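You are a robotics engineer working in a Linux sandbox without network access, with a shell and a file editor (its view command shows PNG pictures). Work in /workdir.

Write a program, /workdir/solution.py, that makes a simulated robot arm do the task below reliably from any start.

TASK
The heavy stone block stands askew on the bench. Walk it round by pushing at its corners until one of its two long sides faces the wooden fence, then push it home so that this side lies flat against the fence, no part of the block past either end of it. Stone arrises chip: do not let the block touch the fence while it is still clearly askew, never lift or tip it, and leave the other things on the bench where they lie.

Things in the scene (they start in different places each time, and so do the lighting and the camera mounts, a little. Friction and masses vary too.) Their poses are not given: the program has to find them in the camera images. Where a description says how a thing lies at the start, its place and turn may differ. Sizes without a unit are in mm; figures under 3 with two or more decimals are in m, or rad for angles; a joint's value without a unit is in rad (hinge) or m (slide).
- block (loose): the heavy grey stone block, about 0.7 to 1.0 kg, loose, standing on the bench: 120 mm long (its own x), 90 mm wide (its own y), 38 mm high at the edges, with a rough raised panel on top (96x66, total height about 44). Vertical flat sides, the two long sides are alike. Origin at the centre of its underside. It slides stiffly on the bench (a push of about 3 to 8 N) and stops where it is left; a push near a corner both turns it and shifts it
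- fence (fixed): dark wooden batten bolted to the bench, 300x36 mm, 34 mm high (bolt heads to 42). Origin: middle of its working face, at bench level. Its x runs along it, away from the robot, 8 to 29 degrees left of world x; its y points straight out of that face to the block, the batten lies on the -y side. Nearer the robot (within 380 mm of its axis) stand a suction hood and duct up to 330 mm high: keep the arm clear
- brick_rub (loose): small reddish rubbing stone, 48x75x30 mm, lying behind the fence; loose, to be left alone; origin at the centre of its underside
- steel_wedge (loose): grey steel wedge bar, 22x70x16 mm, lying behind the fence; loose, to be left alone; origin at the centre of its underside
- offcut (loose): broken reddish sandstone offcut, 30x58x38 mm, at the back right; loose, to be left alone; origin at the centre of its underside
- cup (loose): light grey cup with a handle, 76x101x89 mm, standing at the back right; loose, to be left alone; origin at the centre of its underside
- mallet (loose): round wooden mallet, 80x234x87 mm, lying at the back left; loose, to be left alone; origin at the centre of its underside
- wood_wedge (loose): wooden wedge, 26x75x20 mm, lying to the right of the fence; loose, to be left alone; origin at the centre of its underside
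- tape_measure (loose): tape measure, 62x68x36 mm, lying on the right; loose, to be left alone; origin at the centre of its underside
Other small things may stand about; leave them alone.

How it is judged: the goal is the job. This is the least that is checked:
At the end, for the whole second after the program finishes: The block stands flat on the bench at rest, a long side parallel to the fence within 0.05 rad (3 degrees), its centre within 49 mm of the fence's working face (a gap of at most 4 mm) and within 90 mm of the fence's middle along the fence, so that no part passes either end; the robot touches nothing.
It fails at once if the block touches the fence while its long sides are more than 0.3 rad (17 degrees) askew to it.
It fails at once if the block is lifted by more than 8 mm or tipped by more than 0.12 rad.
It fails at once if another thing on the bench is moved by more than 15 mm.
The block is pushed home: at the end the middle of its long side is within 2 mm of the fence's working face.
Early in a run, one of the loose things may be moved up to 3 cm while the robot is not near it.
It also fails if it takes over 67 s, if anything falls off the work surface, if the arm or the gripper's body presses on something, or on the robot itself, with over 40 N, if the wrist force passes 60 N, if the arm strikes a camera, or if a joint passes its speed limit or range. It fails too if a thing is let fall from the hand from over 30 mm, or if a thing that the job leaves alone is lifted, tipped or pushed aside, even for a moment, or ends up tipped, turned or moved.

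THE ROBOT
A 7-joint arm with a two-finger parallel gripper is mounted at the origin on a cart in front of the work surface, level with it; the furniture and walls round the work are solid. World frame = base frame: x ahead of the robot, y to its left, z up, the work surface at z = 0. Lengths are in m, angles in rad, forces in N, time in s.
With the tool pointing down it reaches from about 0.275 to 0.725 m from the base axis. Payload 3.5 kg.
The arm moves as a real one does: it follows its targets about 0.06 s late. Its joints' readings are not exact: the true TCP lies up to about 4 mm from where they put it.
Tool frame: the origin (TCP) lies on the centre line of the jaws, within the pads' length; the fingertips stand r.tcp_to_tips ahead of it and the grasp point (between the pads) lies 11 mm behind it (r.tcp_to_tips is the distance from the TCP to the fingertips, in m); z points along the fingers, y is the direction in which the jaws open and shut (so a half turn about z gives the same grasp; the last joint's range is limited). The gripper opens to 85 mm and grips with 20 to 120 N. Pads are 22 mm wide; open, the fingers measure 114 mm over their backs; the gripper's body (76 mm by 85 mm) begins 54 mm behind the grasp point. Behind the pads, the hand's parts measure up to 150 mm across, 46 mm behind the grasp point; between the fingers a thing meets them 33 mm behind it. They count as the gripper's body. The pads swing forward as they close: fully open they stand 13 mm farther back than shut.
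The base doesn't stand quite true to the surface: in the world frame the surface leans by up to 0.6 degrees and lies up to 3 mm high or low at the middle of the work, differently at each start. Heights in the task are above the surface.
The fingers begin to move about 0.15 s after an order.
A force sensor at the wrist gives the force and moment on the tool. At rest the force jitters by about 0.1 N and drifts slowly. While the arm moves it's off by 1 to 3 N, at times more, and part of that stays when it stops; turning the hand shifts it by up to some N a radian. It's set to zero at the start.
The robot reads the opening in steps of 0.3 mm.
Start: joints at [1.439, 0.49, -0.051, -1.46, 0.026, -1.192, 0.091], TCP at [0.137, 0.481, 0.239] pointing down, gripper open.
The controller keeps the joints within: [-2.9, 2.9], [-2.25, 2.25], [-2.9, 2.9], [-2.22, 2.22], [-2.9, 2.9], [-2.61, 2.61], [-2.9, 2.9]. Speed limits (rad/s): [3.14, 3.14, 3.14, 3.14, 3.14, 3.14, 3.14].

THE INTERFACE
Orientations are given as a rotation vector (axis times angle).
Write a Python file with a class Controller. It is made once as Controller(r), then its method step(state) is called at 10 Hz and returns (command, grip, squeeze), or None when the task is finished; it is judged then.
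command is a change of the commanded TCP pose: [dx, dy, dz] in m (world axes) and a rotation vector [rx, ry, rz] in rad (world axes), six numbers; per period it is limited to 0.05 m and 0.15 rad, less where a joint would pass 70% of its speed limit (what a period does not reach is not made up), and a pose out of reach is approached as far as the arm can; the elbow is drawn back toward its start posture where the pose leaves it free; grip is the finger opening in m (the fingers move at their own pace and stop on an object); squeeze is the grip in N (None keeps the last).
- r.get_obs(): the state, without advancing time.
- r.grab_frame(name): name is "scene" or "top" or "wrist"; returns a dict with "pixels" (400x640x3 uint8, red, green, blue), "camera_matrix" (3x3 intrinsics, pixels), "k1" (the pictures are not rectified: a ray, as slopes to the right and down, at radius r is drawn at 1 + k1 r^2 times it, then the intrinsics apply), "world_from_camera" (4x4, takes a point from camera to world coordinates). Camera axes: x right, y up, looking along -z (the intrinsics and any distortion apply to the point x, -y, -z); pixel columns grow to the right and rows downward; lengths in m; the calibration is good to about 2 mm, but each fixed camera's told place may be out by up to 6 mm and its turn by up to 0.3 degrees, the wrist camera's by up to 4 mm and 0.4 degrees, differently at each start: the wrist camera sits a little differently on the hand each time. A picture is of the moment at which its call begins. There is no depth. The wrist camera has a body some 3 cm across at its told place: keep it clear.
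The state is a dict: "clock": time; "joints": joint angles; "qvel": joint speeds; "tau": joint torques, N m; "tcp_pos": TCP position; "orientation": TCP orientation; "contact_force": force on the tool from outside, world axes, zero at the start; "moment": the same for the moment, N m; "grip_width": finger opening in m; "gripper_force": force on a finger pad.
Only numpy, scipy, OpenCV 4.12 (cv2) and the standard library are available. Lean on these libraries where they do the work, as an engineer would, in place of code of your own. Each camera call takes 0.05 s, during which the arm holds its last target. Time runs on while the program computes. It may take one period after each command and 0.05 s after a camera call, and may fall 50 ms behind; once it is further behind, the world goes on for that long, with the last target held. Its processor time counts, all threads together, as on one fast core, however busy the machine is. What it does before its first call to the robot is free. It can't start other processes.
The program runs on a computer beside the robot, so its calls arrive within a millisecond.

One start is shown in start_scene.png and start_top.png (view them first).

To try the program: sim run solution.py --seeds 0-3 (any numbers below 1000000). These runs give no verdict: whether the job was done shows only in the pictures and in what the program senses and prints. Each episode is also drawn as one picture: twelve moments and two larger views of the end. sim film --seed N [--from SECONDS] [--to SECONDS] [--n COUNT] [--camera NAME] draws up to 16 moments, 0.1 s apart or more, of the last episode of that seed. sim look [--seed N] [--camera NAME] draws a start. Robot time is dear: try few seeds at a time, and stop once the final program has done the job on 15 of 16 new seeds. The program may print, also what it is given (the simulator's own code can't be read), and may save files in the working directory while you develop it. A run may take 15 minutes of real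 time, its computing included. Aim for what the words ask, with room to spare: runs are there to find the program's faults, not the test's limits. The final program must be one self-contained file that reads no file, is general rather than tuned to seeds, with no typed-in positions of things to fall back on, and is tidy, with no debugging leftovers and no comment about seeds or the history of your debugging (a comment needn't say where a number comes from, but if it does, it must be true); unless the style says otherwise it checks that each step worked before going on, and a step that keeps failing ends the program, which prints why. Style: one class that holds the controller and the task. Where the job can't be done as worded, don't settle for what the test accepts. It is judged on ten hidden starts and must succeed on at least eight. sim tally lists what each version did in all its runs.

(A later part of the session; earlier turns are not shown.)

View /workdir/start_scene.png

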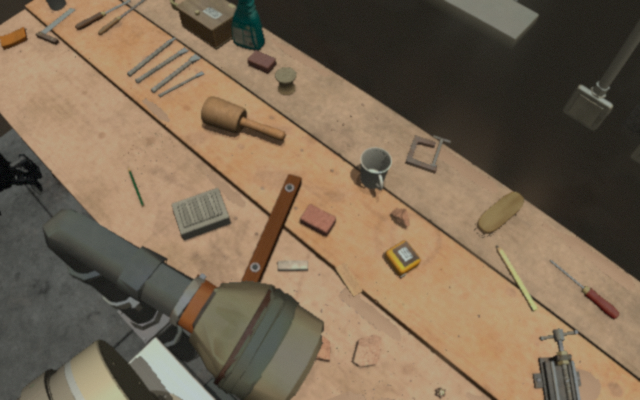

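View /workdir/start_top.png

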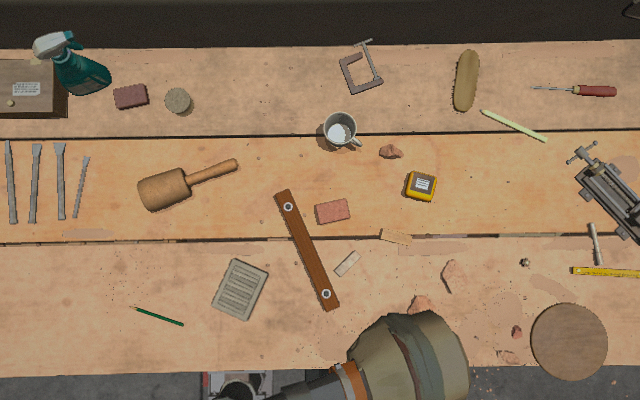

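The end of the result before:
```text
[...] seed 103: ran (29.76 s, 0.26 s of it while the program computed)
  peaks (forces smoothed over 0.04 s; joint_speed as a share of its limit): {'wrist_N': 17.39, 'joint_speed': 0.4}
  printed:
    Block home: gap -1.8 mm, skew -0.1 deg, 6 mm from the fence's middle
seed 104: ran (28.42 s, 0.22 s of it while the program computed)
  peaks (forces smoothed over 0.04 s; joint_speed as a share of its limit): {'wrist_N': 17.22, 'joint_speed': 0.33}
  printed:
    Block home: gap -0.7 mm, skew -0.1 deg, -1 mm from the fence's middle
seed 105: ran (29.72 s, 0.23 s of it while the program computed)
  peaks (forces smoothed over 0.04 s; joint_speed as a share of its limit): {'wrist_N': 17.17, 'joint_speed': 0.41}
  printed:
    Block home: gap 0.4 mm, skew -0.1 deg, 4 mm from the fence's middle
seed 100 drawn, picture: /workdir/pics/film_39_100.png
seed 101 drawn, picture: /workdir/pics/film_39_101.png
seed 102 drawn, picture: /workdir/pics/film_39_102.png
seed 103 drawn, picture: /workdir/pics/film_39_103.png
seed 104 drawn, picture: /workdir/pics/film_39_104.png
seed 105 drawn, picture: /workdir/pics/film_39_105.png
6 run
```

```bash
cd /workdir; cat > mont.py <<'E'
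import sys,glob,cv2,numpy as np
o=[]
for s in sys.argv[1:]:
    im=cv2.imread(sorted(glob.glob(f'pics/film_*_{s}.png'))[-1])
    a=cv2.resize(np.vstack([im[20:170,30:230],im[470:620,930:1130]]),(240,360))
    t=np.hstack([a,cv2.resize(im[675:,:600],(480,360)),im[720:1080,700:960]]); cv2.putText(t,s,(250,40),0,.8,(255,0,0),2); o.append(t)
cv2.imwrite('m.png',np.vstack([np.hstack(o[i:i+2]) for i in range(0,len(o),2)]))
E
python3 mont.py 100 101 102 103 104 105
```

View /workdir/m.png

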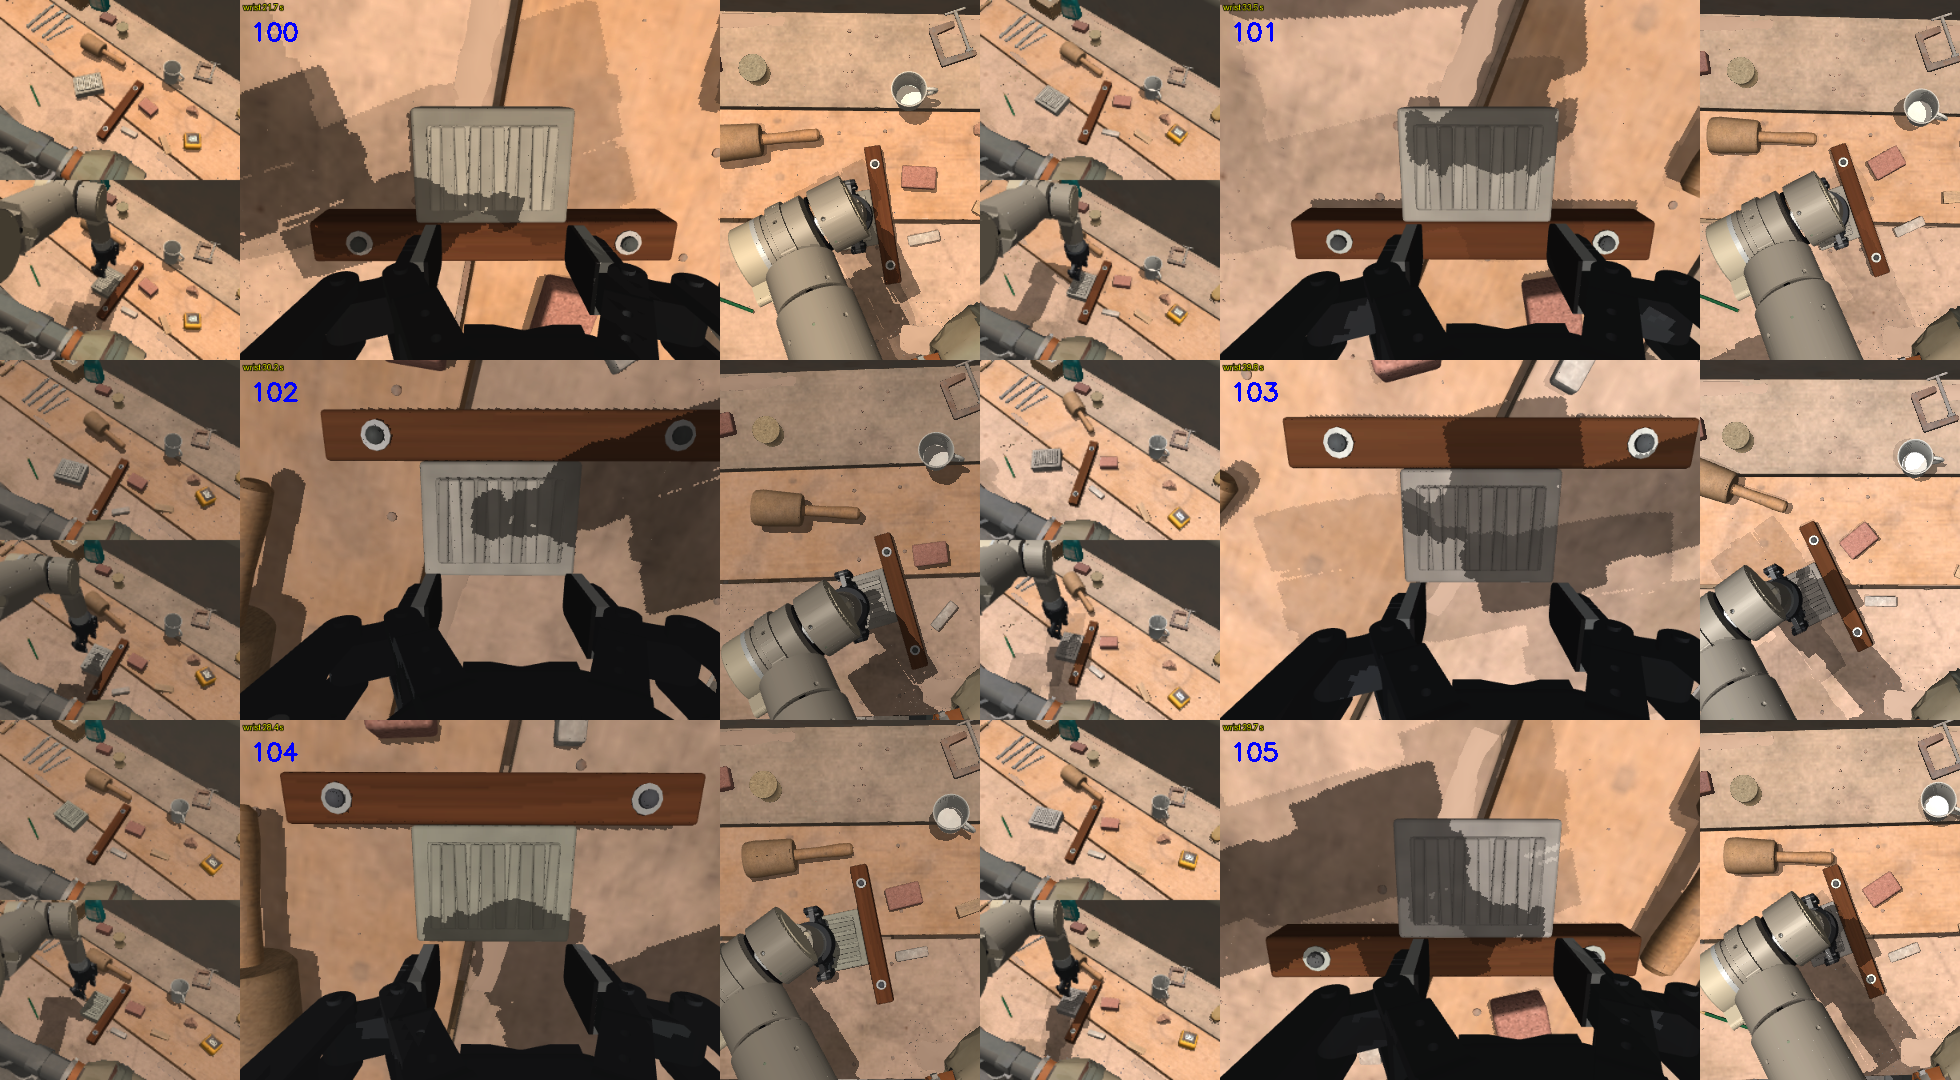

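```bash
cd /workdir; sim run solution.py --seeds 106-110 | grep -v -e drawn -e printed;  sim run solution.py --seeds 111-115 | grep -v -e drawn -e printed; python3 mont.py $(seq 106 115); sim tally
```

View /workdir/m.png

```text
seed 106: ran (30.75 s, 0.25 s of it while the program computed)
  peaks (forces smoothed over 0.04 s; joint_speed as a share of its limit): {'wrist_N': 16.72, 'joint_speed': 0.38}
    Block home: gap -0.3 mm, skew -0.0 deg, 6 mm from the fence's middle
seed 107: ran (22.05 s, 0.25 s of it while the program computed)
  peaks (forces smoothed over 0.04 s; joint_speed as a share of its limit): {'wrist_N': 21.43, 'joint_speed': 0.29}
    Block home: gap -1.0 mm, skew -0.2 deg, 3 mm from the fence's middle
seed 108: ran (22.34 s, 0.24 s of it while the program computed)
  peaks (forces smoothed over 0.04 s; joint_speed as a share of its limit): {'wrist_N': 20.87, 'joint_speed': 0.44}
    Block home: gap -0.9 mm, skew 0.1 deg, -2 mm from the fence's middle
seed 109: ran (28.06 s, 0.26 s of it while the program computed)
  peaks (forces smoothed over 0.04 s; joint_speed as a share of its limit): {'wrist_N': 17.86, 'joint_speed': 0.31}
    Block home: gap -0.9 mm, skew -0.2 deg, 11 mm from the fence's middle
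seed 110: ran (29.32 s, 0.23 s of it while the program computed)
  peaks (forces smoothed over 0.04 s; joint_speed as a share of its limit): {'wrist_N': 20.55, 'joint_speed': 0.41}
    Block home: gap 0.2 mm, skew 0.1 deg, -1 mm from the fence's middle
5 run
seed 111: ran (22.95 s, 0.25 s of it while the program computed)
  peaks (forces smoothed over 0.04 s; joint_speed as a share of its limit): {'wrist_N': 20.16, 'joint_speed': 0.37}
    Block home: gap -0.3 mm, skew 0.1 deg, -12 mm from the fence's middle
seed 112: ran (31.23 s, 0.23 s of it while the program computed)
  peaks (forces smoothed over 0.04 s; joint_speed as a share of its limit): {'wrist_N': 16.04, 'joint_speed': 0.41}
    Block home: gap -1.0 mm, skew 0.2 deg, 6 mm from the fence's middle
seed 113: ran (30.75 s, 0.25 s of it while the program computed)
  peaks (forces smoothed over 0.04 s; joint_speed as a share of its limit): {'wrist_N': 18.49, 'joint_speed': 0.37}
    Block home: gap 0.2 mm, skew -0.0 deg, 31 mm from the fence's middle
seed 114: ran (28.44 s, 0.24 s of it while the program computed)
  peaks (forces smoothed over 0.04 s; joint_speed as a share of its limit): {'wrist_N': 16.12, 'joint_speed': 0.19}
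    Block home: gap -1.7 mm, skew -0.3 deg, 4 mm from the fence's middle
seed 115: ran (36.13 s, 0.23 s of it while the program computed)
  peaks (forces smoothed over 0.04 s; joint_speed as a share of its limit): {'wrist_N': 17.34, 'joint_speed': 0.4}
    Block home: gap -3.1 mm, skew -0.2 deg, 4 mm from the fence's middle
5 run
version 1, probe.py: 8 runs, on seeds 0-7; peak wrist force 0 N, highest fall 0 mm, largest shift of a thing to be left alone 0 mm
version 2, dev.py: 1 runs, on seeds 1; peak wrist force 16 N, highest fall 0 mm, largest shift of a thing to be left alone 0 mm
version 3, probe.py: 20 runs, on seeds 8-27; peak wrist force 0 N, highest fall 0 mm, largest shift of a thing to be left alone 0 mm
version 4, dev.py: 4 runs, on seeds 0,2,6,25; peak wrist force 18 N, highest fall 0 mm, largest shift of a thing to be left alone 0 mm
version 5, solution.py as it stands: 16 runs, on seeds 100-115; peak wrist force 21 N, highest fall 0 mm, largest shift of a thing to be left alone 0 mm
```

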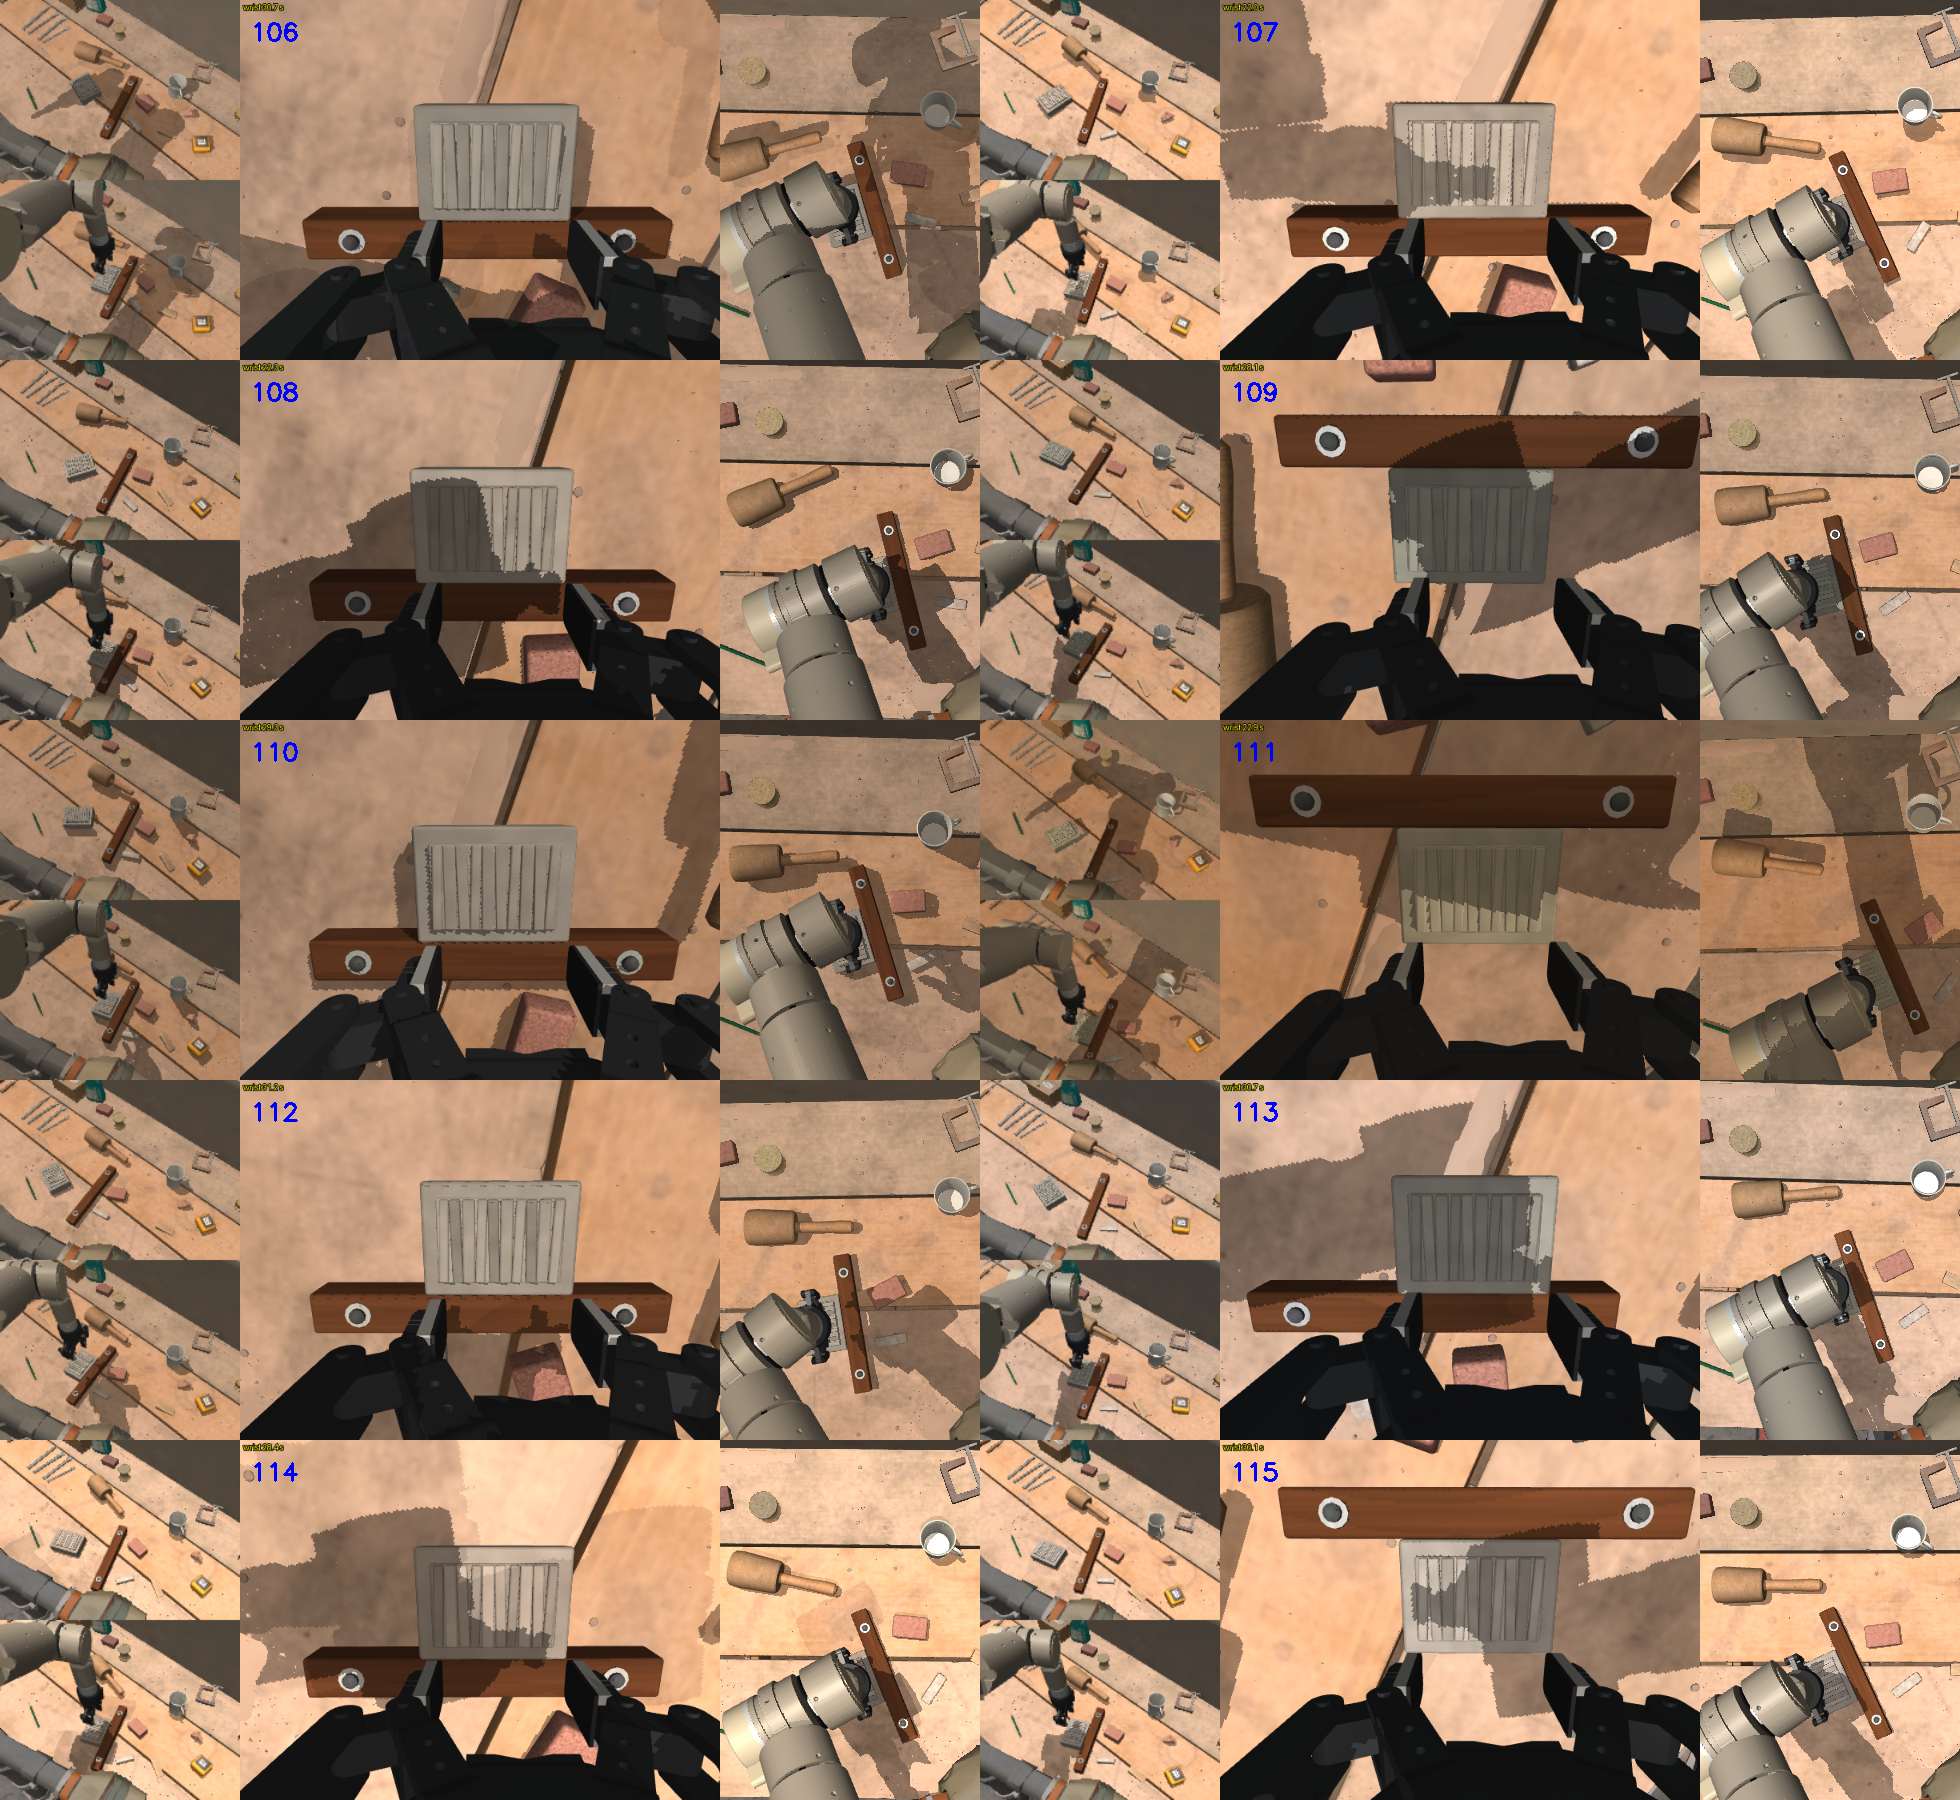

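```bash
cd /workdir; rm -rf d __pycache__ probe.py dev.py tail.py t2.py ed.py off.py mc.py mont.py ortho.py v.py m.png; ls
```

```text
pics
solution.py
start_scene.png
start_top.png
```

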